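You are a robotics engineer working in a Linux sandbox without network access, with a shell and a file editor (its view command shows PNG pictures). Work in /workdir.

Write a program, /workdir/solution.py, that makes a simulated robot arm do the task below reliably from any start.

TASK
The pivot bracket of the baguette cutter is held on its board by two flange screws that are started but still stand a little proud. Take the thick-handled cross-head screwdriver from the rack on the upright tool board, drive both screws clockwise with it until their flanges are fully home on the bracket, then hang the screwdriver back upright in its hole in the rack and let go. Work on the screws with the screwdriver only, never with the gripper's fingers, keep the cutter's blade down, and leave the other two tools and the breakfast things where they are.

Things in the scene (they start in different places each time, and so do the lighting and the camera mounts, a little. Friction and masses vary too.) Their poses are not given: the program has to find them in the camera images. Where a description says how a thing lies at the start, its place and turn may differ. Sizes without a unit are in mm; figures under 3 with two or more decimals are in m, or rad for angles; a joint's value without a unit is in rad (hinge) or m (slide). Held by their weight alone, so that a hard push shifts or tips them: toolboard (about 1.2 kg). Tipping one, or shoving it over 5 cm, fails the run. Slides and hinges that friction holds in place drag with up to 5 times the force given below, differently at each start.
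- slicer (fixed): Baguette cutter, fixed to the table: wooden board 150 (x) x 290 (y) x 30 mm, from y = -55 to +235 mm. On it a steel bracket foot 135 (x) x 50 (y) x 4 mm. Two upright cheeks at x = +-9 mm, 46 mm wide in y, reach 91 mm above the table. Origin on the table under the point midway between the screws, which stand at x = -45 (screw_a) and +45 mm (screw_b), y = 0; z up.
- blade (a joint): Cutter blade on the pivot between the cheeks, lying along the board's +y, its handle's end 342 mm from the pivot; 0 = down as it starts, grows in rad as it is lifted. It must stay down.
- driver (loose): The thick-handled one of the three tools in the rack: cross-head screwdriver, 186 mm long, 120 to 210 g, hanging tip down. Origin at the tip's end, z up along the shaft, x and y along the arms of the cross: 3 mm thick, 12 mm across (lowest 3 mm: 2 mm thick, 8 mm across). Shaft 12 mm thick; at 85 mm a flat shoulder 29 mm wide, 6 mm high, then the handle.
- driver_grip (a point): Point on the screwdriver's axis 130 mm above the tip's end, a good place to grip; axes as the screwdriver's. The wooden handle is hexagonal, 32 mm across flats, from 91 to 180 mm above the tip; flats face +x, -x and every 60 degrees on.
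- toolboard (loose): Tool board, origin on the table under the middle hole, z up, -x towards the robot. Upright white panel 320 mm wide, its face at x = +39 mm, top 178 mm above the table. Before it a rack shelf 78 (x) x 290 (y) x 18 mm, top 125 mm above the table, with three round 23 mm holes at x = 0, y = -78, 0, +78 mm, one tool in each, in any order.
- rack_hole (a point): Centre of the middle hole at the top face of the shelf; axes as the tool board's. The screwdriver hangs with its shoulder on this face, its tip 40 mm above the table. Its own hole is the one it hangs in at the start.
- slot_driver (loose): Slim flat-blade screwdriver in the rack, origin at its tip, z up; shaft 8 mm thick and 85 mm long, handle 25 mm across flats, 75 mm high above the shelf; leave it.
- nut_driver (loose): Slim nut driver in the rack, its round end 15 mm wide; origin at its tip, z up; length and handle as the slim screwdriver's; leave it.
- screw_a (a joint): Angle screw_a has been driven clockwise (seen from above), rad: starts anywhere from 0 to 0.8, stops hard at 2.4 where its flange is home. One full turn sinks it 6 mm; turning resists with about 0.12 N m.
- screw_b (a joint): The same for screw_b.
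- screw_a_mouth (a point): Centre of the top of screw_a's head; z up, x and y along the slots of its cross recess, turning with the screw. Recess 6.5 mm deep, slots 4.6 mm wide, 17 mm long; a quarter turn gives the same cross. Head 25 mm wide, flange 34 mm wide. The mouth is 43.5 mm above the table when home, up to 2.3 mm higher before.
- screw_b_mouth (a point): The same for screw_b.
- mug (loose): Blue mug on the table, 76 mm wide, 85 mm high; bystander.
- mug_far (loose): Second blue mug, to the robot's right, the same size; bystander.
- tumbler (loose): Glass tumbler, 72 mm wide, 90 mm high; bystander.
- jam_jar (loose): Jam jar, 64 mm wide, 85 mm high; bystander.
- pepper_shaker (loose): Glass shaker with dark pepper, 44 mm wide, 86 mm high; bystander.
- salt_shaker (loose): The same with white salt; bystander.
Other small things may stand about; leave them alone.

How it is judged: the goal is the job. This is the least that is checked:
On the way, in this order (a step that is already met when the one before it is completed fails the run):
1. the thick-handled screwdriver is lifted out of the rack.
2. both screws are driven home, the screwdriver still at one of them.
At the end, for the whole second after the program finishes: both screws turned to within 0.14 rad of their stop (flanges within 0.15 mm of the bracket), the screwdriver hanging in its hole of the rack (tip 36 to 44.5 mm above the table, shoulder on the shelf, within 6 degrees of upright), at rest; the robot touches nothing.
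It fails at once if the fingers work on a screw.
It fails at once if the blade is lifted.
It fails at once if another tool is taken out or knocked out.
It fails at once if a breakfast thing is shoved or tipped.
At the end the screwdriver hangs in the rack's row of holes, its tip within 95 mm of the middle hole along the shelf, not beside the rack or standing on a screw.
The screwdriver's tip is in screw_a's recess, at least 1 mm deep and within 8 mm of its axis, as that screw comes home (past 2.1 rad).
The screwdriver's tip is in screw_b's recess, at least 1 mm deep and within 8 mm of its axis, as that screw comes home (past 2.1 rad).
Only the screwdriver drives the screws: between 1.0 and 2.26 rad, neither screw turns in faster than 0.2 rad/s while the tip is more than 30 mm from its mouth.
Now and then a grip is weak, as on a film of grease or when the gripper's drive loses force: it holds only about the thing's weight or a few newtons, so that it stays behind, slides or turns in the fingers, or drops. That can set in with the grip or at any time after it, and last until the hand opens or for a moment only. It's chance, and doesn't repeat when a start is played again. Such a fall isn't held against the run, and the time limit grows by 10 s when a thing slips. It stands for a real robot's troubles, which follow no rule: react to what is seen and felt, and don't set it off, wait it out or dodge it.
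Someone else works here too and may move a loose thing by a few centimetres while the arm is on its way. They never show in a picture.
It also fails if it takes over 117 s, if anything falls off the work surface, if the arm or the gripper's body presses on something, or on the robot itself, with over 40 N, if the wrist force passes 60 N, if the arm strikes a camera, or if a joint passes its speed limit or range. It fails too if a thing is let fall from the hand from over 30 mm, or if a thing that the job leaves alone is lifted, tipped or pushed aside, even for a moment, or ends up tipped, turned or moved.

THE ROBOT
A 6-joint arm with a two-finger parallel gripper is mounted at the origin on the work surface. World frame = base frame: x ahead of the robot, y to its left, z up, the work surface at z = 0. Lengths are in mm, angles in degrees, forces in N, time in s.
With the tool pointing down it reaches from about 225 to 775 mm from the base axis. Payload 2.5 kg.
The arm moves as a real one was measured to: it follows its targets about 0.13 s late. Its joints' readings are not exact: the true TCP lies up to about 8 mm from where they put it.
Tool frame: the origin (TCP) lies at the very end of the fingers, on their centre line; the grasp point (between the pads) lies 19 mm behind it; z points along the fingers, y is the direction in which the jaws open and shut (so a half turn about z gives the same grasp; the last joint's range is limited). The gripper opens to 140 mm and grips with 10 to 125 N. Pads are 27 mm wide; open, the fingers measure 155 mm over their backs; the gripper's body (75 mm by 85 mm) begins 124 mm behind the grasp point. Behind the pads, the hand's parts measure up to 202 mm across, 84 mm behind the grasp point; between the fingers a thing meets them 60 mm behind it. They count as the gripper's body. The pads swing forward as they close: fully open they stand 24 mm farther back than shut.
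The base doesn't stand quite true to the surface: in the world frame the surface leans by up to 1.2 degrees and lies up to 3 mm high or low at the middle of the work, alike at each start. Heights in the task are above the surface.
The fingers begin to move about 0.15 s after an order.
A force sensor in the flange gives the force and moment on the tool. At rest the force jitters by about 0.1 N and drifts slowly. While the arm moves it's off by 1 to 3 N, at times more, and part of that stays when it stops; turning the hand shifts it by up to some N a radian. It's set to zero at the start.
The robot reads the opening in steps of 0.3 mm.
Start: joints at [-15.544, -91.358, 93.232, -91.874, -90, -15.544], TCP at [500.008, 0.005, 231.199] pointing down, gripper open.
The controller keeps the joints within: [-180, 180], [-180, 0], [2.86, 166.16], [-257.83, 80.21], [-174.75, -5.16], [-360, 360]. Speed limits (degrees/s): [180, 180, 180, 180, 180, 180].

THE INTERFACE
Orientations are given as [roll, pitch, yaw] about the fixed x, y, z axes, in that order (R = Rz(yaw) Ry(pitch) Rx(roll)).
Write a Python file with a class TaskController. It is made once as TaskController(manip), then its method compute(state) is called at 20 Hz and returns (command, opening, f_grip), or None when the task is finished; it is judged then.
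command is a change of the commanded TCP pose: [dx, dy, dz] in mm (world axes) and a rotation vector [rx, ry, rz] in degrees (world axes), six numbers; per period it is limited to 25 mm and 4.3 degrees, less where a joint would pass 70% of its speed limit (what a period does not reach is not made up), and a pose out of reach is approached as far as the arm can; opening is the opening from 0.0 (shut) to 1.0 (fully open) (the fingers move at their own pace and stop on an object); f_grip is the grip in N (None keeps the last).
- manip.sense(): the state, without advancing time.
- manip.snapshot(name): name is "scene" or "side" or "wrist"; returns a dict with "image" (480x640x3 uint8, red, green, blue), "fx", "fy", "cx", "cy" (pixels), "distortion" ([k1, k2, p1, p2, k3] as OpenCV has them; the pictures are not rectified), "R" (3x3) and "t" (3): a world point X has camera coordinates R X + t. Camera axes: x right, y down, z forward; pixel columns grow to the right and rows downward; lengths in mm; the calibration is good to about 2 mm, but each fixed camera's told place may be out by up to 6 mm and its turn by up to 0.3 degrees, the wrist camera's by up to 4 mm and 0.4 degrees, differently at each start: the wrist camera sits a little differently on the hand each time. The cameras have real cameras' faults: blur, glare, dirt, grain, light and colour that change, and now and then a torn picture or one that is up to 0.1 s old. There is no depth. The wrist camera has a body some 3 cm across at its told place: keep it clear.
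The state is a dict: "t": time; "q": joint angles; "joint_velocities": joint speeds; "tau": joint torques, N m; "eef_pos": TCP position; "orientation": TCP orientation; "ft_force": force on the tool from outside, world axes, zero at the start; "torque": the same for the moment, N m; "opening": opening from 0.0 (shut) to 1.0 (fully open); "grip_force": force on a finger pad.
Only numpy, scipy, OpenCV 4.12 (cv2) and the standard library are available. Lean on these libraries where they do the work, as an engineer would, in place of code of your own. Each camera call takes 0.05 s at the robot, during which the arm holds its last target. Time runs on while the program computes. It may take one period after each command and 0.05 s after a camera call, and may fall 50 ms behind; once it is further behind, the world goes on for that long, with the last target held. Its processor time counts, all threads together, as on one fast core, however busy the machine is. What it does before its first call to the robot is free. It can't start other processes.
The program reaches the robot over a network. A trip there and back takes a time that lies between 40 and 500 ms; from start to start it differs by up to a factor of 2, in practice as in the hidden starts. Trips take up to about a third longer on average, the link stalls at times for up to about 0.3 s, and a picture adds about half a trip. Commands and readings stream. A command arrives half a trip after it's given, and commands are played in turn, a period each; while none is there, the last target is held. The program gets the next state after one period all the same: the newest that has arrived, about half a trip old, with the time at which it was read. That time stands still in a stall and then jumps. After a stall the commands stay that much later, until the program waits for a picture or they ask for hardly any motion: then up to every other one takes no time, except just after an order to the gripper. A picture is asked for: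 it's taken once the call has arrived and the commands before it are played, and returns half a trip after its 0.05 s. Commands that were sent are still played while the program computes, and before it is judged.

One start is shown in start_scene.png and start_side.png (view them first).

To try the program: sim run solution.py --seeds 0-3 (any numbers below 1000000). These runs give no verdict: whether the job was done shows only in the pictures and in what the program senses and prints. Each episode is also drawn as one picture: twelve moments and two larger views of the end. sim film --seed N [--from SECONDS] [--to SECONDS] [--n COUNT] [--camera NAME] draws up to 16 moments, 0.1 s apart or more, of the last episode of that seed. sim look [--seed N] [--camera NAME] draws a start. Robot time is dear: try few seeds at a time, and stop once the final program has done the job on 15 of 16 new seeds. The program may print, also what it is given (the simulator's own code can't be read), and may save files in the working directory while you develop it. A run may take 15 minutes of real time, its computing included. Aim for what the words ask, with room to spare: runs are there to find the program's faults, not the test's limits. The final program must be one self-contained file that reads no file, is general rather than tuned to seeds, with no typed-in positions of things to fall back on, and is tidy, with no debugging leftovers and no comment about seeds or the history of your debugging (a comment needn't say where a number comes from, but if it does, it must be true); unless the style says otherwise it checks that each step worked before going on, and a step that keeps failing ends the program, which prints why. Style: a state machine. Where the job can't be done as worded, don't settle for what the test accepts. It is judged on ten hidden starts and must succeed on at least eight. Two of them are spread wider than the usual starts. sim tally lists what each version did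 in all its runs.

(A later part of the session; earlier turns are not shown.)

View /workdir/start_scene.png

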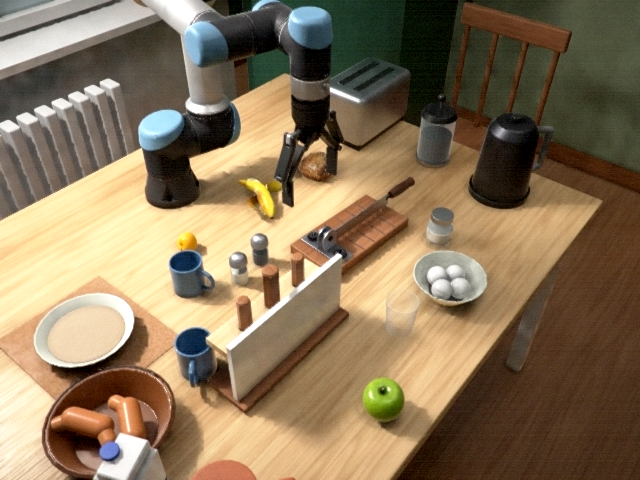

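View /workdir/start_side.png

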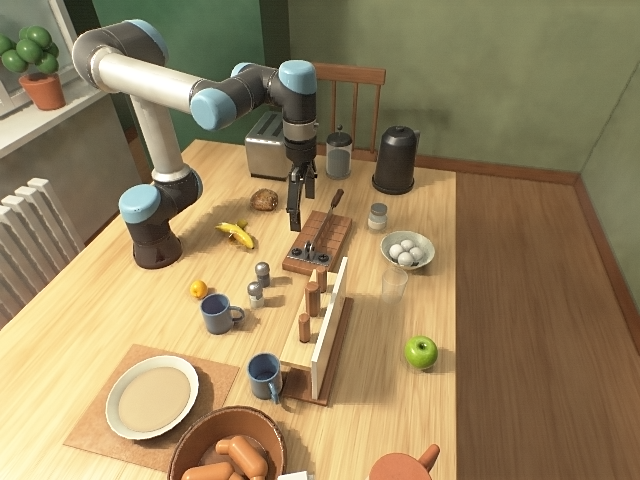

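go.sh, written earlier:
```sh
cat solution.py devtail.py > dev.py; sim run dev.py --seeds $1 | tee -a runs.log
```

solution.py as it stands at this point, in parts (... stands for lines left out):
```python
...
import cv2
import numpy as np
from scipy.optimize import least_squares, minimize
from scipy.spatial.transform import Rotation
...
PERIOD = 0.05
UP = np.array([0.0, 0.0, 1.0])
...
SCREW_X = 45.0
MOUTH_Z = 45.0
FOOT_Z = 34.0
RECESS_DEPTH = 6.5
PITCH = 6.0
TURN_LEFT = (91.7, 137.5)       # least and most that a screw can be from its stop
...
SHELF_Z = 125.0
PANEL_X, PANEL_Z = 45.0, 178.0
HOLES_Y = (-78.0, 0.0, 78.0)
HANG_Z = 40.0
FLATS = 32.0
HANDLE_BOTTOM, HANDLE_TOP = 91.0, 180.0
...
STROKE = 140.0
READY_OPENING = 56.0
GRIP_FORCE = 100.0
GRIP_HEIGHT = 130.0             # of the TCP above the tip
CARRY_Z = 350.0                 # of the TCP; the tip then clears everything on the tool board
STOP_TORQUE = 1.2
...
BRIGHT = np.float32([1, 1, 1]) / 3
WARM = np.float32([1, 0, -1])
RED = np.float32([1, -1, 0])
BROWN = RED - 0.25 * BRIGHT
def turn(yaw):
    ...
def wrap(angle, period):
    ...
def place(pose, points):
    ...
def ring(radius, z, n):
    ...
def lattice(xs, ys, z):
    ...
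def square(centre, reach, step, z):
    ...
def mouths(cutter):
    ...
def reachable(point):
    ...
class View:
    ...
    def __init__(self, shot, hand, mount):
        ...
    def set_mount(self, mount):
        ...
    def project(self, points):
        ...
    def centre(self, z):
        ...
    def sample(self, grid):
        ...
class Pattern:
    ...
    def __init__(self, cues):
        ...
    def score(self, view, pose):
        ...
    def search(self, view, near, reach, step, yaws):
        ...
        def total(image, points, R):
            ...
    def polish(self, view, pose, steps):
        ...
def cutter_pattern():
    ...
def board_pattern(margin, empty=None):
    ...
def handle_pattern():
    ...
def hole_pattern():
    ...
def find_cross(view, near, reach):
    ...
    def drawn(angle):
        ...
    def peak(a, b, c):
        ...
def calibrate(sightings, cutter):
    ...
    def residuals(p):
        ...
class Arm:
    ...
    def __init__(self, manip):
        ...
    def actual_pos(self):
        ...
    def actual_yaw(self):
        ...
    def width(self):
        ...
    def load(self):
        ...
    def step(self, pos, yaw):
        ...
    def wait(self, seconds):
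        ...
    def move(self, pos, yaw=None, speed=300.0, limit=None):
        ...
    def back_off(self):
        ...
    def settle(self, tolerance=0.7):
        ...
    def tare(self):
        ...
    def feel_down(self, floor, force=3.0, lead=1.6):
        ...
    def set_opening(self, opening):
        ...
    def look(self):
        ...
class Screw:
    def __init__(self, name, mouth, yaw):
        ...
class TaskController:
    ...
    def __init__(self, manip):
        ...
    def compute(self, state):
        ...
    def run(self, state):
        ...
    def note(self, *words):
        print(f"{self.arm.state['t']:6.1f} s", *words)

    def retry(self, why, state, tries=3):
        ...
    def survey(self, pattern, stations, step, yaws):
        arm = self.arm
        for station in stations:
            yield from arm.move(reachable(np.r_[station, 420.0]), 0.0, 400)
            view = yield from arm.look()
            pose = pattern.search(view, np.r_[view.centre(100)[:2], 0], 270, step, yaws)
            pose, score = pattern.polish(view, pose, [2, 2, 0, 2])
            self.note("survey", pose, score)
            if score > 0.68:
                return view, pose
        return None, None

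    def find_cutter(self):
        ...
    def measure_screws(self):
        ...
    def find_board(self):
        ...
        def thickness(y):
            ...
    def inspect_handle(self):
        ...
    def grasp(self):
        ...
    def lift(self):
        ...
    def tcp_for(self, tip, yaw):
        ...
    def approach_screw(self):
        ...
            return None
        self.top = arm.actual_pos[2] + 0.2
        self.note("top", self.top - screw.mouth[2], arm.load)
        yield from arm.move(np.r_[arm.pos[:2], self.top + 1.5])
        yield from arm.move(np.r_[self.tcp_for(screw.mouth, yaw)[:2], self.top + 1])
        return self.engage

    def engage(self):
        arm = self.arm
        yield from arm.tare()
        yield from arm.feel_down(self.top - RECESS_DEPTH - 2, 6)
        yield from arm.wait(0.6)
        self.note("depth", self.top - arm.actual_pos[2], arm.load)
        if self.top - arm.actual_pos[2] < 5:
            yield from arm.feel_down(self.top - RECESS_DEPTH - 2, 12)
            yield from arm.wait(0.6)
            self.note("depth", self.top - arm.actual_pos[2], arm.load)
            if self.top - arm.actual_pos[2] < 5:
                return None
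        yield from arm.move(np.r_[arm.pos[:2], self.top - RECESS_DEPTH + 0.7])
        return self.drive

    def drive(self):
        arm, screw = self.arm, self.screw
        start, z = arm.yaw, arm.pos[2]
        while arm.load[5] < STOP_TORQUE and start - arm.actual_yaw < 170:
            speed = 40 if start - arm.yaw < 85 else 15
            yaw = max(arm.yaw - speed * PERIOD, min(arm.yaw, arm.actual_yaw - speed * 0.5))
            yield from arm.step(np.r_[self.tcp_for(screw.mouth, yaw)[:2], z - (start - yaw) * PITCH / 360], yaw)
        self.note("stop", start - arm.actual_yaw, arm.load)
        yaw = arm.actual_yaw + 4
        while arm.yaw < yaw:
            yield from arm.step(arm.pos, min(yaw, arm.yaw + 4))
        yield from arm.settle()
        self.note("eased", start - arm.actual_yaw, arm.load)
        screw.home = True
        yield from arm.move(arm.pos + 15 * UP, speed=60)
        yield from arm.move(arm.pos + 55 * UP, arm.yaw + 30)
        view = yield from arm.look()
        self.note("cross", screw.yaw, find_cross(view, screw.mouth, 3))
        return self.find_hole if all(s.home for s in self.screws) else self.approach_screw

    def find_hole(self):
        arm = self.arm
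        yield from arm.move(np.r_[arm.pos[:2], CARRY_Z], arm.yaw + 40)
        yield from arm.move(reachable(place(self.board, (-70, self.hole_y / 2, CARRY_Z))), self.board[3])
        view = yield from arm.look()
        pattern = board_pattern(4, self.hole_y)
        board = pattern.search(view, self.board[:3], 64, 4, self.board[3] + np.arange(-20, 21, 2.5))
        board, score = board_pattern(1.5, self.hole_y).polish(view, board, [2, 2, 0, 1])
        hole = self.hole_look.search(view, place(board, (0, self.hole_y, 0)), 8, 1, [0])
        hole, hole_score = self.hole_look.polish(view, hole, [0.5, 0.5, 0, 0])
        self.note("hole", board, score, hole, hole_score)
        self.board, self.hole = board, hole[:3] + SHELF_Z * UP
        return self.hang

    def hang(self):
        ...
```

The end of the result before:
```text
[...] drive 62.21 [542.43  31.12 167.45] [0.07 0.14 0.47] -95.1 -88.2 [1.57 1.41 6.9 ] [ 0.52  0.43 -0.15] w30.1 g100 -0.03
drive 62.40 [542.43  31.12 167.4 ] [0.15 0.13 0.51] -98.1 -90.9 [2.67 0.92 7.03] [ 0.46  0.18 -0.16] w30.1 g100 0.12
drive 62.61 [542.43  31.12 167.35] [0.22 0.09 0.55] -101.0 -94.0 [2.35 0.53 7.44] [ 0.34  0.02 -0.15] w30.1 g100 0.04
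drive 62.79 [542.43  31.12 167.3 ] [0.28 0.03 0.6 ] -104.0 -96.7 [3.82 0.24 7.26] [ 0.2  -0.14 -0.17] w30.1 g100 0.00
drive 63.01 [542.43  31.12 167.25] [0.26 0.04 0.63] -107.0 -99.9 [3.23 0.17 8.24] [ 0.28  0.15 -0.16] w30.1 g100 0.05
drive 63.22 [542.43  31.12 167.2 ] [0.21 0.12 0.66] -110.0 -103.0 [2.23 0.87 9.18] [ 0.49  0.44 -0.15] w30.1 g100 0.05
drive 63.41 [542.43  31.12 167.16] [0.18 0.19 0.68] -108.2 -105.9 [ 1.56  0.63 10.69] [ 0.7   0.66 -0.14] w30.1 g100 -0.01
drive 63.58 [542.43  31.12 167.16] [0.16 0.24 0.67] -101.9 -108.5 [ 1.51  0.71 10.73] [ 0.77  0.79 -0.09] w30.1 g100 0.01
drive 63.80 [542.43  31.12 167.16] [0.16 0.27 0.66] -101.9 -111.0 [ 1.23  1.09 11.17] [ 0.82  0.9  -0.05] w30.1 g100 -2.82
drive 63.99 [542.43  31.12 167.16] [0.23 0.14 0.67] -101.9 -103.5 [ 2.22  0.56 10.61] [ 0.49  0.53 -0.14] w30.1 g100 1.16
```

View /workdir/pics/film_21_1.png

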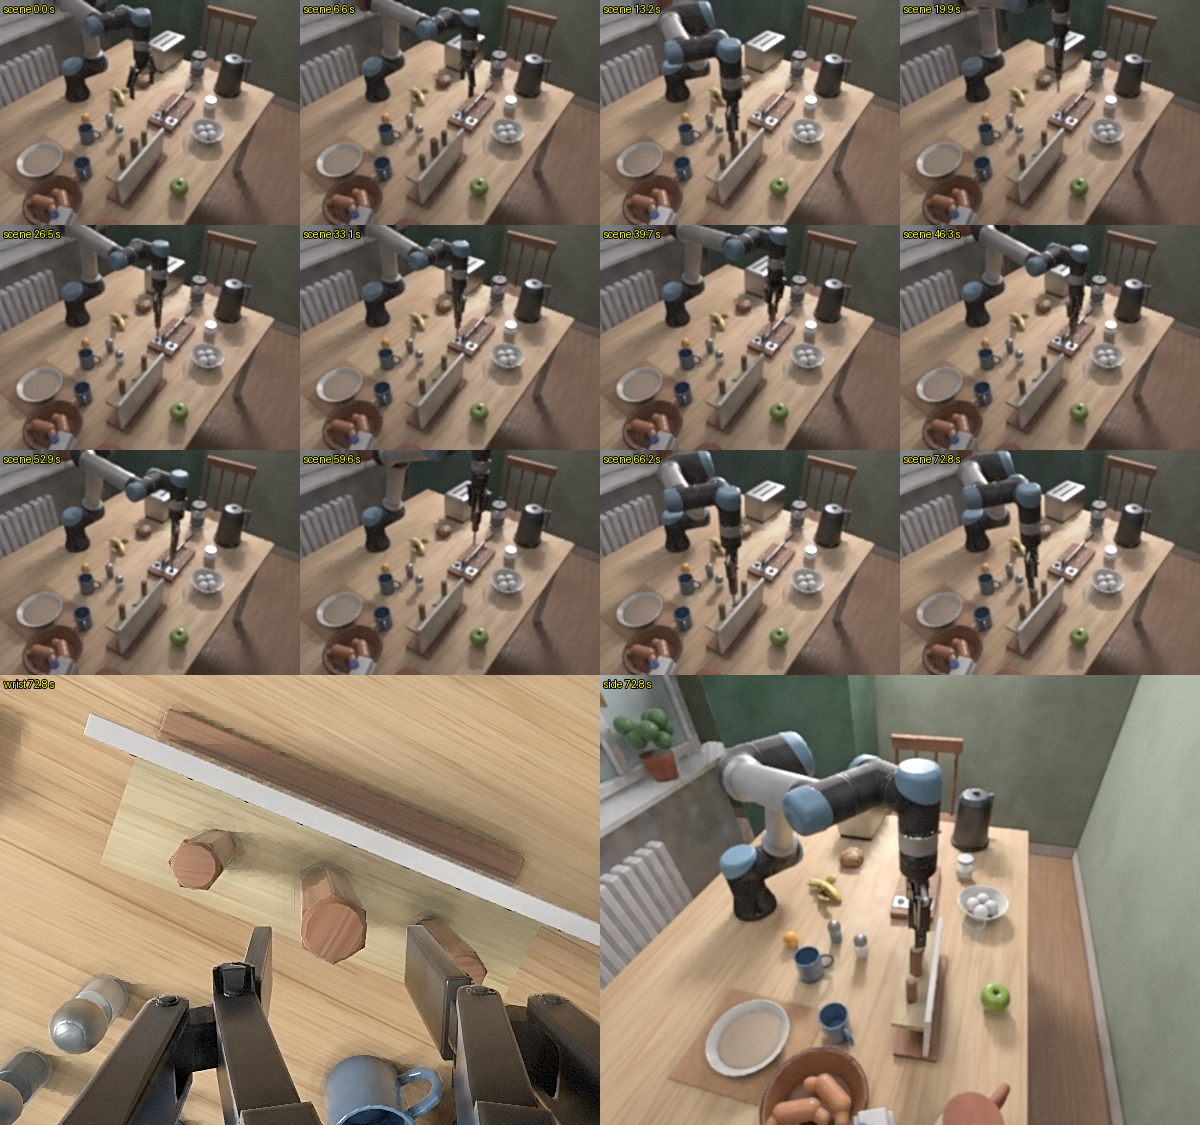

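```bash
cd /workdir; python3 - <<'E'
s=open('solution.py').read()
a=s.index("    def engage(self):"); b=s.index("        screw.home = True")
s=s[:a]+'''    def engage(self):
        arm = self.arm
        yield from arm.tare()
        yield from arm.feel_down(self.top - RECESS_DEPTH + 0.4, 8, 2.0)
        self.note("depth", self.top - arm.actual_pos[2], arm.load)
        if self.top - arm.actual_pos[2] < 5:
            yield from arm.wait(1)
            self.note("depth", self.top - arm.actual_pos[2], arm.load)
            return None
        return self.drive

    def drive(self):
        arm, screw = self.arm, self.screw
        start, z = arm.yaw, arm.pos[2]
        running = np.inf
        while arm.load[5] < running + 0.4 and start - arm.actual_yaw < 180:
            if start - arm.actual_yaw > 30:
                running = min(running, arm.load[5])
            speed = 45 if start - arm.yaw < 100 else 15
            yaw = max(arm.yaw - speed * PERIOD, min(arm.yaw, arm.actual_yaw - speed * 0.5))
            yield from arm.step(np.r_[self.tcp_for(screw.mouth, yaw)[:2], z - (start - yaw) * PITCH / 360], yaw)
        self.note("stop", start - arm.actual_yaw, running, arm.load)
        yaw = arm.actual_yaw + 20
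        while arm.yaw < yaw:
            yield from arm.step(arm.pos, min(yaw, arm.yaw + 4))
        yield from arm.settle()
        self.note("eased", start - arm.actual_yaw, arm.load)
'''+s[b:]
s=s.replace('''self.note("cross", screw.yaw, find_cross(view, screw.mouth, 3))''','''c = find_cross(view, screw.mouth, 3)
        self.note("cross", 90 + (screw.yaw - c[1] + 20) % 90 - 20, "rel", (self.cutter[3] - c[1]) % 90, c[0] - screw.mouth, c[2])''')
s=s.replace("board_pattern(1.5, self.hole_y).polish","pattern.polish").replace("(0, self.hole_y, 0)), 8, 1, [0])","(0, self.hole_y, 0)), 14, 1, [0])")
s=s.replace('''        print(f"{self.arm.state['t']:6.1f} s", *words)''','''        print(f"{self.arm.state['t']:6.1f} s", *words)''')
open('solution.py','w').write(s)
E
bash go.sh 0,2,3,4,6,7 | grep -v -E "s [a-z_]+$|survey|printed"
```

```text
seed 0: ran (64.58 s, 0.06 s of it while the program computed)
  peaks (forces smoothed over 0.04 s; joint_speed as a share of its limit): {'wrist_N': 16.69, 'joint_speed': 0.45}
       7.2 s calibrated [474.18  91.06   3.18 -17.02] [2.43 0.64 0.  ] [0.12 0.16 0.05 0.06 0.16 0.1 ] ([56.542351722717285, 55.64376783370972, 54.60322284698486], [1.3711583614349365, 0.8314343690872192, 1.8415672779083252])
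      12.1 s handle [ 554.43 -148.19    6.45    5.56] [546.72 -72.59   0.82  48.08] 0.8696777412227096
      16.6 s width 29.868999999999993
      18.6 s lifted 29.868999999999993 [-0.07 -0.23 -1.93 -0.   -0.    0.  ]
      23.8 s top 134.44564617677437 [-0.48 -0.35  3.52  0.01  0.19 -0.  ]
      26.9 s depth 5.890636641334282 [ 0.02 -0.67  0.23 -0.01 -0.01 -0.  ]
      32.0 s stop 125.9804238011637 0.07391118401303304 [ 2.11 -7.79  2.03  0.17 -0.09  0.51]
      32.9 s eased 106.27664142674145 [ 2.77 -7.63  4.7  -0.1  -0.02 -0.04]
      34.4 s cross 98.14111071825027 rel 25.481768300315565 [ 0.47 -0.74  0.  ] 0.86880046
      40.1 s top 133.99219706971397 [-0.4   0.14  3.76  0.14  0.27  0.01]
      42.9 s depth 5.873392102872515 [ 0.12 -0.09  0.02 -0.01 -0.08  0.  ]
      47.2 s stop 120.46380101645059 0.06504753711412464 [ 6.54 -5.    2.36  0.17 -0.1   0.5 ]
      48.1 s eased 100.65138360114301 [ 6.18 -4.13  4.45 -0.07 -0.12 -0.07]
      49.6 s cross 94.31077551841736 rel 75.92404257275743 [ 0.43 -0.22  0.  ] 0.80983436
      52.3 s hole [ 550.63 -141.59    6.45    5.35] 0.7036911909200362 [545.92 -71.56   6.45   0.  ] 0.8682889611767266
      60.9 s hung True [-0.06  0.04 43.6 ] [-0.15 -0.72  3.83  0.11  0.22  0.  ]
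    d/r_33051456.pkl
seed 2: ran (64.59 s, 0.06 s of it while the program computed)
  peaks (forces smoothed over 0.04 s; joint_speed as a share of its limit): {'wrist_N': 12.6, 'joint_speed': 0.47}
       6.5 s calibrated [525.3  175.67   4.65   5.03] [2.48 1.98 0.02] [0.13 0.42 0.11 1.11 0.22 0.3 ] ([19.056320667266846, 20.20170545578003, 17.523692429065704], [58.713667154312134, 54.85292303562164, 55.545074462890625])
      11.0 s handle [ 563.28 -126.57    1.01   -3.77] [ 559.28 -203.76   -3.65   46.27] 0.8014499789293591
      15.2 s width 30.119999999999994
      17.1 s lifted 30.119999999999994 [-0.22 -0.02 -2.41  0.02 -0.    0.01]
      23.4 s top 130.83714046475208 [-1.15  0.94  5.24  0.12  0.38  0.01]
      25.9 s depth 5.9253883385591735 [ 0.07 -1.16  0.29 -0.38 -0.14  0.  ]
      32.6 s stop 155.6223367543539 0.09975179920124032 [-3.51 -1.34  5.78  0.19  0.4   0.51]
      33.5 s eased 135.90136559642565 [-2.29 -1.68  4.51  0.04  0.08 -0.01]
      34.9 s cross 130.54256677627563 rel 26.520328968551027 [ 0.4  -1.24  0.  ] 0.80442256
      39.7 s top 131.02302468653642 [-0.55 -0.29  4.02 -0.06  0.22 -0.01]
      42.1 s depth 5.873931647812327 [-0.06  0.03  0.47 -0.01  0.    0.  ]
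      48.3 s stop 150.43963258234612 0.12523373790623343 [-1.28  2.7   2.06  0.92 -0.25  0.54]
      49.1 s eased 130.62376641514683 [-2.03  1.04  3.38  0.39  0.05  0.04]
      50.5 s cross 123.8390326499939 rel 73.32804104664551 [-0.29 -1.    0.  ] 0.69267416
      53.7 s hole [ 560.93 -125.95    1.01   -3.79] 0.8877214854825489 [ 557.74 -204.85    1.01    0.  ] 0.7700504790214133
      61.3 s hung True [-0.05  0.04 43.97] [-0.33  0.3   4.37  0.27  0.25  0.01]
    d/r_07831707.pkl
seed 3: ran (73.32 s, 0.05 s of it while the program computed)
  peaks (forces smoothed over 0.04 s; joint_speed as a share of its limit): {'wrist_N': 17.39, 'joint_speed': 0.43}
       7.6 s calibrated [505.94  96.18   5.44  23.12] [0. 0. 0.] [0.05 0.02 0.16 0.17 0.17 0.17] ([39.090710401535034, 38.15217638015747, 37.6547931432724], [60.50326067209244, 61.94163942337036, 63.81207752227783])
      12.9 s handle [ 513.77 -239.06    3.73   -6.94] [ 514.33 -242.08   -2.12   48.94] 0.7995296692369706
      17.8 s width 29.868999999999993
      19.8 s lifted 29.868999999999993 [ 0.09 -0.21 -1.74  0.    0.01  0.  ]
      26.5 s top 131.30750198487837 [-0.55  0.37  4.23  0.11  0.4   0.01]
      29.5 s depth 5.990731919558641 [ 0.66 -0.74  0.73 -0.24 -0.22 -0.01]
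      36.6 s stop 157.34795276775043 0.1006161547836158 [-0.25 -1.64  8.44  0.17  0.64  0.53]
      37.7 s eased 137.53553679003528 [ 1.47 -1.71  5.3  -0.01  0.13 -0.01]
      39.2 s cross 132.56645464897156 rel 27.53352574473422 [-0.04 -0.71  0.  ] 0.82937515
      44.6 s top 131.62708550602653 [-0.49  0.03  3.83  0.02  0.15 -0.01]
      47.6 s depth 5.904162414248617 [-0.02 -0.62  0.3  -0.02 -0.01 -0.01]
      53.6 s stop 140.0214847156622 0.10761138258357758 [-1.61 -0.01  6.12  1.    0.44  0.54]
      54.7 s eased 120.2083709676022 [-0.54 -0.92  5.01  0.44  0.23 -0.01]
      56.1 s cross 109.91596926376224 rel 71.09357731631201 [ 0.23 -0.75  0.  ] 0.75251234
      59.6 s hole [ 510.86 -239.18    3.73   -7.3 ] 0.9107747612879169 [ 512.36 -239.13    3.73    0.  ] 0.786771659556637
      69.4 s hung True [-0.05  0.05 43.49] [0.09 0.41 3.72 0.23 0.22 0.01]
    d/r_65986790.pkl
seed 4: ran (65.66 s, 0.05 s of it while the program computed)
  peaks (forces smoothed over 0.04 s; joint_speed as a share of its limit): {'wrist_N': 14.29, 'joint_speed': 0.45}
       6.9 s calibrated [489.22 131.64   1.24  16.25] [-0.68  0.48  0.01] [0.17 0.26 0.19 0.2  0.24 0.1 ] ([9.796074628829956, 10.424904584884644, 10.380563497543335], [73.59380185604095, 74.1872010231018, 73.77151536941528])
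      11.4 s handle [ 697.89 -143.78   -2.08    2.74] [ 699.63 -144.83   -5.61   51.54] 0.9199400562991675
      15.7 s width 30.370999999999995
      17.6 s lifted 30.370999999999995 [ 0.4   0.7  -1.76  0.03 -0.01 -0.  ]
      24.1 s top 129.81636199912032 [-1.02 -0.13  4.2   0.12  0.34 -0.  ]
      26.7 s depth 5.8638239739906055 [ 0.01 -0.26  0.4  -0.16 -0.02 -0.01]
      31.9 s stop 136.61065721487896 0.07219704376798922 [-1.68  4.2   4.86  0.29  0.53  0.49]
      32.8 s eased 116.75423638914069 [-1.39  3.97  5.18  0.11  0.24 -0.05]
      34.1 s cross 110.80067372322083 rel 26.674358994904935 [ 0.39 -0.81  0.  ] 0.81899035
      39.2 s top 130.6387343502103 [-0.41  0.11  3.62  0.05  0.15 -0.02]
      41.8 s depth 5.860550873391958 [ 0.73 -0.24 -0.17 -0.02 -0.02  0.  ]
      48.5 s stop 158.97917911873185 0.061531631341135824 [2.95 5.59 5.38 0.9  0.13 0.5 ]
      49.5 s eased 139.12481858903828 [ 1.74  4.47  5.08  0.45  0.12 -0.04]
      50.9 s cross 128.7237845659256 rel 71.20651796573776 [ 0.03 -1.04  0.  ] 0.75886947
      53.9 s hole [ 696.58 -143.36   -2.08    3.08] 0.9064866225409595 [ 697.93 -143.78   -2.08    0.  ] 0.881727690271012
      62.2 s hung True [ 0.    0.03 44.5 ] [-1.03  0.56  5.7   0.31  0.55  0.02]
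    d/r_65244072.pkl
seed 6: ran (61.52 s, 0.05 s of it while the program computed)
  peaks (forces smoothed over 0.04 s; joint_speed as a share of its limit): {'wrist_N': 13.1, 'joint_speed': 0.43}
       6.6 s calibrated [509.4   77.03   4.66   9.22] [0.95 1.34 0.01] [0.12 0.11 0.13 0.04 0.14] ([20.785386085510254, 18.80645787715912, 19.132938385009766], [24.71084952354431, 26.21909213066101])
      11.1 s handle [ 591.74 -213.11    3.72   -5.95] [ 583.75 -291.45    1.33   53.09] 0.7728109662879249
      15.2 s width 29.868999999999993
      17.2 s lifted 29.868999999999993 [-0.37 -0.07 -1.99  0.03 -0.01 -0.01]
      22.9 s top 134.010036901536 [-0.77  0.32  5.03  0.18  0.39 -0.  ]
      25.3 s depth 5.916996711918017 [-0.05 -0.1   0.66 -0.03  0.   -0.01]
      31.4 s stop 150.53408393820436 0.17837527111455112 [ 2.35 -3.6   6.62  0.26  0.47  0.6 ]
      32.2 s eased 130.80005245415921 [ 3.83 -3.58  4.24 -0.04 -0.07  0.18]
      33.6 s cross 120.57367128133774 rel 20.656046075451457 [-0.51 -1.31  0.  ] 0.6375904
      38.7 s top 133.7193009742116 [-0.64  0.37  5.07  0.14  0.38  0.01]
      41.3 s depth 5.958498164129878 [ 0.84 -0.1  -0.03  0.03 -0.1   0.02]
      45.0 s stop 114.24081529607912 0.19369759723126134 [ 3.91 -1.75  5.95  0.2   0.27  0.6 ]
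      45.8 s eased 94.39745573359784 [ 4.5  -1.13  3.5  -0.01 -0.12  0.17]
      47.1 s cross 84.9970568716526 rel 68.74739922367343 [ 0.02 -1.38  0.  ] 0.6107163
      50.5 s hole [ 589.98 -211.24    3.72   -6.03] 0.901798023906209 [ 583.72 -291.15    3.72    0.  ] 0.8574496572697416
      58.1 s hung True [-0.03  0.04 45.18] [-0.19  0.13  3.51  0.15  0.15  0.01]
    d/r_63017546.pkl
seed 7: ran (75.69 s, 0.06 s of it while the program computed)
  peaks (forces smoothed over 0.04 s; joint_speed as a share of its limit): {'wrist_N': 13.81, 'joint_speed': 0.49}
       7.4 s calibrated [497.81  21.17   5.03  -1.82] [ 0.57 -0.08 -0.  ] [0.34 0.4  0.23 0.17 0.24 0.22] ([4.424069881439209, 3.924039840698242, 4.80193555355072], [20.218167066574097, 19.571382761001587, 20.34887933731079])
      15.9 s handle [ 597.03 -290.28    1.08   -0.88] [ 597.47 -290.82   -1.9    -2.33] 0.7670300074529129
      20.7 s width 30.119999999999994
      22.7 s lifted 29.868999999999993 [ 0.28  0.12 -2.1  -0.01  0.01 -0.01]
      30.0 s top 129.9854916595417 [-0.66  0.76  4.29  0.22  0.31 -0.01]
      33.0 s depth 5.868982731767687 [-0.07 -0.29  0.49 -0.15 -0.01  0.01]
      39.7 s stop 149.56520041354665 0.0806944732397664 [-2.5  -2.    7.91  0.71  0.65  0.5 ]
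      40.7 s eased 129.79678785505823 [-1.35 -2.78  6.29  0.22  0.44 -0.03]
      42.3 s cross 122.48573017120361 rel 26.242395905294025 [ 0.03 -0.61  0.  ] 0.860707
      49.7 s top 129.57295272268576 [-0.45  0.76  4.33  0.17  0.37  0.  ]
      52.6 s depth 5.878112695126447 [-0.03 -0.78  0.36 -0.09 -0.07  0.01]
      57.3 s stop 123.83269945244507 0.08567662733738932 [-0.33 -2.37  7.22  0.34  0.78  0.51]
      58.3 s eased 104.11860202297149 [ 0.81 -2.46  5.24  0.09  0.18 -0.03]
      59.8 s cross 94.73688268661499 rel 72.6994512355705 [ 0.75 -0.42  0.  ] 0.7452339
      63.1 s hole [ 594.95 -288.26    1.08   -0.92] 0.8432509432470986 [ 596.27 -289.69    1.08    0.  ] 0.7472595335171976
      72.0 s hung True [-0.04  0.04 44.89] [-0.64 -0.06  3.35  0.16  0.19  0.02]
    d/r_75207015.pkl
seed 0 drawn, picture: /workdir/pics/film_27_0.png
seed 2 drawn, picture: /workdir/pics/film_27_2.png
seed 3 drawn, picture: /workdir/pics/film_27_3.png
seed 4 drawn, picture: /workdir/pics/film_27_4.png
seed 6 drawn, picture: /workdir/pics/film_27_6.png
seed 7 drawn, picture: /workdir/pics/film_27_7.png
6 run
```

```bash
cd /workdir; cat solution.py devtail.py > exp.py; cat >> exp.py <<'E'
    def drive(self):
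        arm, screw = self.arm, self.screw
        if not hasattr(screw,'n'): screw.n=0
        start, z = arm.yaw, arm.pos[2]
        running = np.inf if screw.n==0 else 0.12
        th=[0.25,0.42,0.62][screw.n]
        while arm.load[5] < running + th and start - arm.actual_yaw < 180:
            if start - arm.actual_yaw > 30:
                running = min(running, arm.load[5])
            speed = 45 if start - arm.yaw < 80 and screw.n==0 else 10
            yaw = max(arm.yaw - speed * PERIOD, min(arm.yaw, arm.actual_yaw - speed * 0.4))
            yield from arm.step(np.r_[self.tcp_for(screw.mouth, yaw)[:2], z - (screw.n==0)*(start - yaw) * PITCH / 360], yaw)
        yield from arm.wait(.6)
        self.note("stop", start - arm.actual_yaw, running, arm.load)
        yaw = arm.actual_yaw + 18
        while arm.yaw < yaw:
            yield from arm.step(arm.pos, min(yaw, arm.yaw + 4))
        yield from arm.settle(); p=arm.pos.copy()
        self.note("eased", start - arm.actual_yaw, arm.load)
        yield from arm.move(arm.pos + 15 * UP, speed=60)
        yield from arm.move(arm.pos + 55 * UP - turn(arm.yaw)@[15,0,0])
        view = yield from arm.look()
        c = find_cross(view, screw.mouth, 3)
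        self.note("cross rel", (self.cutter[3] - c[1]) % 90, c[0] - screw.mouth, c[2])
        screw.n+=1
        if screw.n<3:
            y=arm.yaw+wrap(c[1]-self.cross_yaw-arm.yaw,90)
            self.note('realign',y-arm.yaw)
            yield from arm.move(p+9*UP,y); yield from arm.tare()
            yield from arm.feel_down(p[2],8,2.5); self.note(arm.actual_pos-p,arm.load)
            return self.drive
        screw.home=True
        return None if all(s.home for s in self.screws) else self.approach_screw
E
sim run exp.py --seeds 3,4 | grep -v -E "s [a-z_]+$|survey|printed"
```

```text
seed 3: ran (113.96 s, 0.11 s of it while the program computed)
  peaks (forces smoothed over 0.04 s; joint_speed as a share of its limit): {'wrist_N': 14.56, 'joint_speed': 0.43}
       7.6 s calibrated [505.94  96.18   5.44  23.12] [0. 0. 0.] [0.05 0.02 0.16 0.17 0.17 0.17] ([39.090710401535034, 38.15217638015747, 37.6547931432724], [60.50326067209244, 61.94163942337036, 63.81207752227783])
      12.9 s handle [ 513.77 -239.06    3.73   -6.94] [ 514.33 -242.08   -2.12   48.94] 0.7995296692369706
      17.8 s width 29.868999999999993
      19.8 s lifted 29.868999999999993 [ 0.09 -0.21 -1.74  0.    0.01  0.  ]
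      26.5 s top 131.30750198487837 [-0.55  0.37  4.23  0.11  0.4   0.01]
      29.5 s depth 5.990731919558641 [ 0.66 -0.74  0.73 -0.24 -0.22 -0.01]
      42.7 s stop 156.34138151555743 0.09594875678586887 [-0.2  -1.29  8.62  0.18  0.81  0.47]
      43.5 s eased 138.53041748763314 [ 1.27 -1.66  4.37  0.    0.11 -0.01]
      45.0 s cross rel 28.076270381269865 [-0.16 -0.44  0.  ] 0.8670164
      45.0 s realign 5.232182230050228
      48.9 s [-0.09  0.01  0.24] [-0.04  0.39 -0.01  0.    0.01 -0.01]
      53.1 s stop 28.55725103350565 0.12 [-1.18 -0.01  3.53  0.21  0.33  0.65]
      53.9 s eased 10.828792621737193 [-1.   -0.31  4.    0.04  0.49  0.05]
      55.3 s cross rel 27.842179576216154 [-0.11 -0.45  0.  ] 0.8691865
      55.3 s realign 10.791341838559362
      59.2 s [-0.03 -0.02  0.15] [-0.79  0.23  3.5  -0.07  0.35  0.01]
      64.5 s stop 35.94254046306531 0.12 [-0.93  0.21  4.35  0.25  0.33  0.82]
      65.2 s eased 18.240898666976364 [-1.56 -0.03  5.02  0.08  0.58  0.26]
      66.7 s cross rel 27.51642541056674 [-0.07 -0.51  0.  ] 0.8826538
      73.1 s top 131.58658974239898 [-0.58 -0.05  4.69  0.05  0.22 -0.  ]
      76.3 s depth 5.821754687964642 [ 0.22 -0.42  0.63 -0.01 -0.01  0.  ]
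      87.1 s stop 138.54600485899104 0.10440466748760405 [-1.89  0.19  5.44  1.03  0.46  0.46]
      87.9 s eased 120.75428946820247 [-0.64 -1.23  3.67  0.47  0.2   0.01]
      89.4 s cross rel 74.19454173213046 [0.12 0.28 0.  ] 0.8939551
      89.4 s realign 7.5290711794103515
      93.5 s [-0.07  0.06  0.15] [-0.61  0.3   2.97  0.2   0.24  0.  ]
      98.2 s stop 31.217857591796474 0.12 [-0.21  1.72  3.37  0.93  0.07  0.64]
      99.0 s eased 13.450207606778037 [-0.7   1.21  3.9   0.84  0.32  0.05]
     100.4 s cross rel 76.25449875956576 [-0.03  0.23  0.  ] 0.8985715
     100.4 s realign 11.15790056436117
     104.3 s [-0.09  0.01  0.24] [ 0.32 -0.27  0.77  0.01 -0.02  0.  ]
     109.8 s stop 36.41842168956529 0.12 [-0.35  1.83  3.39  0.98  0.04  0.78]
     110.5 s eased 18.584081135030402 [-0.59  1.41  3.61  0.89  0.18  0.25]
     112.0 s cross rel 75.28706304198306 [0.05 0.24 0.  ] 0.91731083
    d/r_65986790.pkl
seed 4: ran (98.97 s, 0.12 s of it while the program computed)
  peaks (forces smoothed over 0.04 s; joint_speed as a share of its limit): {'wrist_N': 13.83, 'joint_speed': 0.44}
       6.9 s calibrated [489.22 131.64   1.24  16.25] [-0.68  0.48  0.01] [0.17 0.26 0.19 0.2  0.24 0.1 ] ([9.796074628829956, 10.424904584884644, 10.380563497543335], [73.59380185604095, 74.1872010231018, 73.77151536941528])
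      11.4 s handle [ 697.84 -143.96   -1.89    2.74] [ 699.64 -144.8    -6.59   51.47] 0.921631481233237
      15.7 s width 30.370999999999995
      17.6 s lifted 30.370999999999995 [ 0.03  0.4  -1.86  0.03  0.   -0.01]
      24.2 s top 129.42899542462698 [-1.15 -0.26  4.14  0.1   0.29 -0.01]
      26.7 s depth 5.807758493002922 [-0.56 -0.49  0.51 -0.14 -0.01 -0.02]
      35.4 s stop 136.26413262587016 0.061795997903472566 [-1.99  4.43  5.13  0.25  0.55  0.42]
      36.1 s eased 118.53842529562593 [-1.76  3.93  3.84  0.1   0.25 -0.06]
      37.5 s cross rel 28.61894664281982 [ 0.22 -0.57  0.  ] 0.89837426
      37.5 s realign 5.518871254734449
      40.8 s [-0.08 -0.    0.18] [-0.34 -0.73  3.98 -0.07  0.29  0.01]
      44.3 s stop 28.115138020885865 0.12 [0.37 0.7  5.13 0.17 0.51 0.61]
      45.0 s eased 10.394930888778902 [-0.96  0.07  4.57 -0.02  0.55  0.05]
      46.4 s cross rel 27.601852388326108 [ 0.13 -0.59  0.  ] 0.8968414
      46.4 s realign 11.132232275379579
      49.8 s [-0.1   0.    0.21] [-0.37 -0.4   1.96 -0.    0.06  0.  ]
      54.1 s stop 35.92246782088537 0.12 [0.06 1.   4.74 0.21 0.39 0.8 ]
      54.8 s eased 18.221513347101876 [-0.91  0.19  5.13  0.04  0.58  0.25]
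      56.2 s cross rel 28.407971472684324 [ 0.13 -0.56  0.  ] 0.89356536
      62.3 s top 130.18674308287513 [-0.33  0.06  4.84  0.08  0.29  0.  ]
      64.9 s depth 5.963042178162169 [ 0.38 -0.49 -0.14 -0.01 -0.01  0.01]
      76.3 s stop 157.14617436486745 0.06780136323155367 [2.02 5.5  5.27 0.96 0.25 0.43]
      77.1 s eased 139.30839737027722 [ 0.86  4.71  3.19  0.43  0.12 -0.03]
      78.5 s cross rel 74.32707586998123 [ 0.17 -0.22  0.  ] 0.87889683
      78.5 s realign 7.301831894698381
      81.6 s [-0.04  0.04  0.17] [-0.75  0.57  3.75  0.1   0.37 -0.  ]
      85.5 s stop 31.416900937602747 0.12 [1.2  1.81 3.27 0.79 0.04 0.63]
      86.2 s eased 13.536492121973964 [-0.01  1.73  3.62  0.67  0.26  0.05]
      87.6 s cross rel 74.51163330787796 [ 0.03 -0.25  0.  ] 0.90911657
      87.6 s realign 13.232343499706019
      90.9 s [-0.04  0.04  0.17] [-0.98  0.8   3.53  0.1   0.42 -0.  ]
      95.1 s stop 36.39583966896103 0.12 [ 1.53  1.64  3.33  0.8  -0.04  0.78]
      95.9 s eased 18.68731832707681 [0.43 1.4  3.46 0.76 0.2  0.22]
      97.2 s cross rel 74.70093324894088 [-0.12 -0.36  0.  ] 0.9234621
    d/r_65244072.pkl
seed 3 drawn, picture: /workdir/pics/film_29_3.png
seed 4 drawn, picture: /workdir/pics/film_29_4.png
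2 run
```

```bash
cd /workdir; cat > t7.py <<'E'
from solution import *
import pickle,glob
rows=[]
for f in sorted(glob.glob('d/r_*')):
  rec,log,keep,notes=pickle.load(open(f,'rb')); ims=[]
  for tag,k in (('lift',0),('approach_screw',0),('drive',0),('approach_screw',1),('find_hole',0)):
    ds=[d for d in rec if d['tag']==tag]
    ims.append(ds[k]['image'][210:430,260:440] if ds else np.zeros((220,180,3),np.uint8))
  rows.append(np.hstack(ims))
cv2.imwrite('m.png',np.hstack([np.vstack(rows[:4]),np.vstack(rows[4:8])])[...,::-1])
E
python3 t7.py
```

View /workdir/m.png

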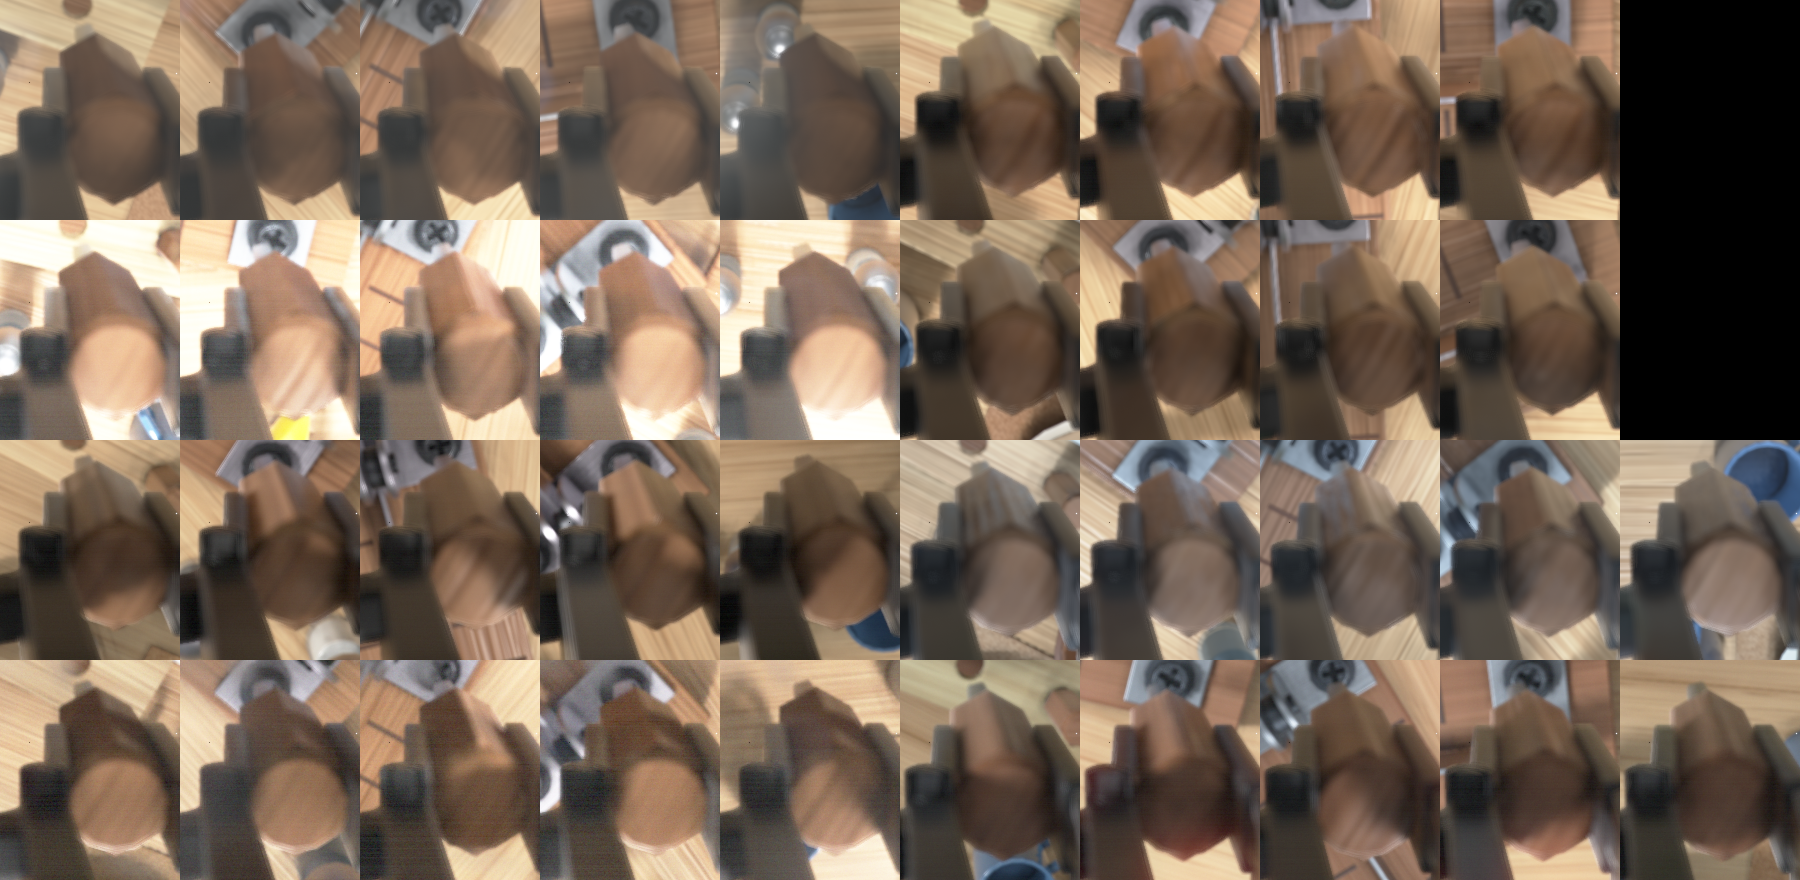

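```bash
cd /workdir; cat > t8.py <<'E'
from solution import *
import pickle,glob
np.set_printoptions(precision=2,suppress=True,linewidth=200,legacy='1.25')
def edge_shift(view, outline, lo, hi):
    shifts=np.arange(lo-1,hi+1.01,.25)
    g=place(view.hand, outline[None]+shifts[:,None,None]*np.array([1,0,0]))
    c=view.sample(g)
    c=np.stack([c@BRIGHT,2*(c@WARM)],-1)
    d=(c[8:]-c[:-8]).reshape(len(shifts)-8,4,-1,2).mean(2)
    s=np.sqrt(np.linalg.norm(d,axis=-1)).mean(1)
    k=np.argmax(s); return shifts[4+k],s[k]
ys=np.linspace(-11,11,16)
far=np.c_[-np.sqrt(17.**2-ys**2),ys,np.full(16,50.)]
ys=np.r_[np.linspace(-14,-2,8),np.linspace(2,14,8)]
near=np.c_[18.5-np.abs(ys)/3**.5,ys,np.full(16,-39.)]
H=handle_pattern()
for f in sorted(glob.glob('d/r_*')):
  rec,log,keep,notes=pickle.load(open(f,'rb'))
  print(f,'L',[round(w[1],1) for t,w in notes if w[0]=='top'])
  for d in rec:
    v=View(d,d['hand'],d['mount'])
    if d['tag'] in('lift','approach_screw','drive','find_hole'):
      print('   ',d['tag'][:5],np.array(edge_shift(v,far,-8,20)),np.array(edge_shift(v,near,-7,9)))
    if d['tag'] in('grasp','hang'):
      h=keep['handle'].copy(); h[2]=(h[2]+keep['board'][2])/2
      p=H.search(v,h,14,1,[h[3]] if d['tag']=='grasp' else range(0,60,6)); p,s=H.polish(v,p,[.5,.5,0,0]); q,s2=H.polish(v,h,[0,0,2,0]); print('   ',d['tag'],p-h,round(s,2),round(q[2]+170-d['hand'][2]*0-(170+(keep['handle'][2]+keep['board'][2])/2+1),2))
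E
python3 t8.py
```

```text
d/r_07831707.pkl L [130.8, 131.0]
    grasp [-0.23  0.77  0.    0.  ] 0.58 -1.62
    lift [1.25 0.74] [0.25 0.6 ]
    appro [1.   0.63] [0.75 0.64]
    drive [1.   0.69] [0.5  0.54]
    appro [1.25 0.62] [0.5  0.77]
    drive [0.75 0.49] [0.75 0.59]
    find_ [0.75 0.85] [0.5  0.53]
    hang [-1.53 -1.2   0.    1.73] 0.58 5.31
d/r_33051456.pkl L [134.4, 134.0]
    grasp [0.28 0.84 0.   0.  ] 0.62 -2.75
    lift [3.75 0.55] [1.   0.75]
    appro [1.25 0.55] [0.75 0.84]
    drive [2.  0.6] [1.   0.61]
    appro [3.5  0.53] [1.  0.8]
    drive [2.25 0.64] [1.   0.79]
    find_ [3.5  0.48] [1.25 0.69]
    hang [1.46 1.15 0.   5.92] 0.59 -0.88
d/r_35810850.pkl L [130.6, 130.6]
    grasp [-0.75  0.66  0.    0.  ] 0.74 -1.88
    lift [0.   0.48] [0.25 0.55]
    appro [1.25 0.61] [0.75 0.7 ]
    drive [0.   0.35] [0.25 0.68]
    appro [0.5  0.67] [0.75 0.85]
    drive [-0.5   0.63] [0.25 0.77]
    find_ [0.   0.78] [0.25 0.47]
    hang [-1.35 -0.16  0.    0.72] 0.72 2.25
d/r_63017546.pkl L [134.0, 133.7]
    grasp [2.92 3.18 0.   0.  ] 0.49 -6.94
    lift [4.25 0.64] [1.5  0.72]
    appro [4.   0.61] [1.   0.67]
    drive [2.75 0.78] [1.25 0.61]
    appro [3.75 0.64] [1.25 0.87]
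    drive [3.25 0.57] [1.   0.85]
    find_ [3.   0.66] [1.5  0.67]
    hang [  2.51   1.73   0.   -53.09] 0.58 1.0
Traceback (most recent call last):
  File "/workdir/t8.py", line 19, in <module>
    print(f,'L',[round(w[1],1) for t,w in notes if w[0]=='top'])
                                                   ^^^^^^^^^^^
ValueError: The truth value of an array with more than one element is ambiguous. Use a.any() or a.all()
```

```bash
cd /workdir; sed -i "s/if w\[0\]=='top'/if str(w[0])=='top'/" t8.py; python3 t8.py | tail -36
```

```text
    drive [0.25 0.6 ] [9.   0.42]
    drive [0.25 0.58] [8.75 0.49]
    drive [0.25 0.58] [7.   0.44]
    appro [0.5  0.66] [0.5  0.84]
    drive [0.5  0.74] [1.   0.44]
    drive [0.5  0.74] [0.75 0.44]
    drive [0.75 0.74] [0.75 0.47]
d/r_65986790.pkl L [131.3, 131.6]
    grasp [-0.09  0.76  0.    0.  ] 0.76 -2.62
    lift [2.25 0.56] [0.75 0.53]
    appro [2.25 0.55] [1.   0.69]
    drive [2.25 0.51] [0.75 0.39]
    drive [2.   0.47] [9.   0.46]
    drive [2.   0.46] [7.25 0.45]
    appro [1.75 0.7 ] [1.25 0.79]
    drive [2.   0.74] [9.   0.43]
    drive [2.   0.74] [1.25 0.4 ]
    drive [2.   0.73] [9.  0.4]
d/r_75207015.pkl L [130.0, 129.6]
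    grasp [0.12 0.37 0.   0.  ] 0.61 -2.94
    lift [3.   0.46] [0.75 0.6 ]
    appro [2.   0.49] [1.   0.67]
    drive [2.   0.64] [1.   0.49]
    appro [2.25 0.51] [1.25 0.85]
    drive [2.25 0.55] [1.   0.76]
    find_ [1.25 0.58] [1.25 0.69]
    hang [-0.72  0.93  0.    2.33] 0.6 -3.81
d/r_83347017.pkl L [131.7, 132.4]
    grasp [0.1  0.31 0.   0.  ] 0.78 -1.88
    lift [1.5  0.93] [1.   0.62]
    appro [1.75 0.89] [1.   0.81]
    drive [1.   0.51] [0.75 0.72]
    appro [1.75 0.62] [0.75 0.86]
    drive [2.5  0.68] [1.   0.59]
    find_ [2.75 0.56] [1.   0.55]
    hang [ -2.44  -0.8    0.   -56.37] 0.77 5.56
```

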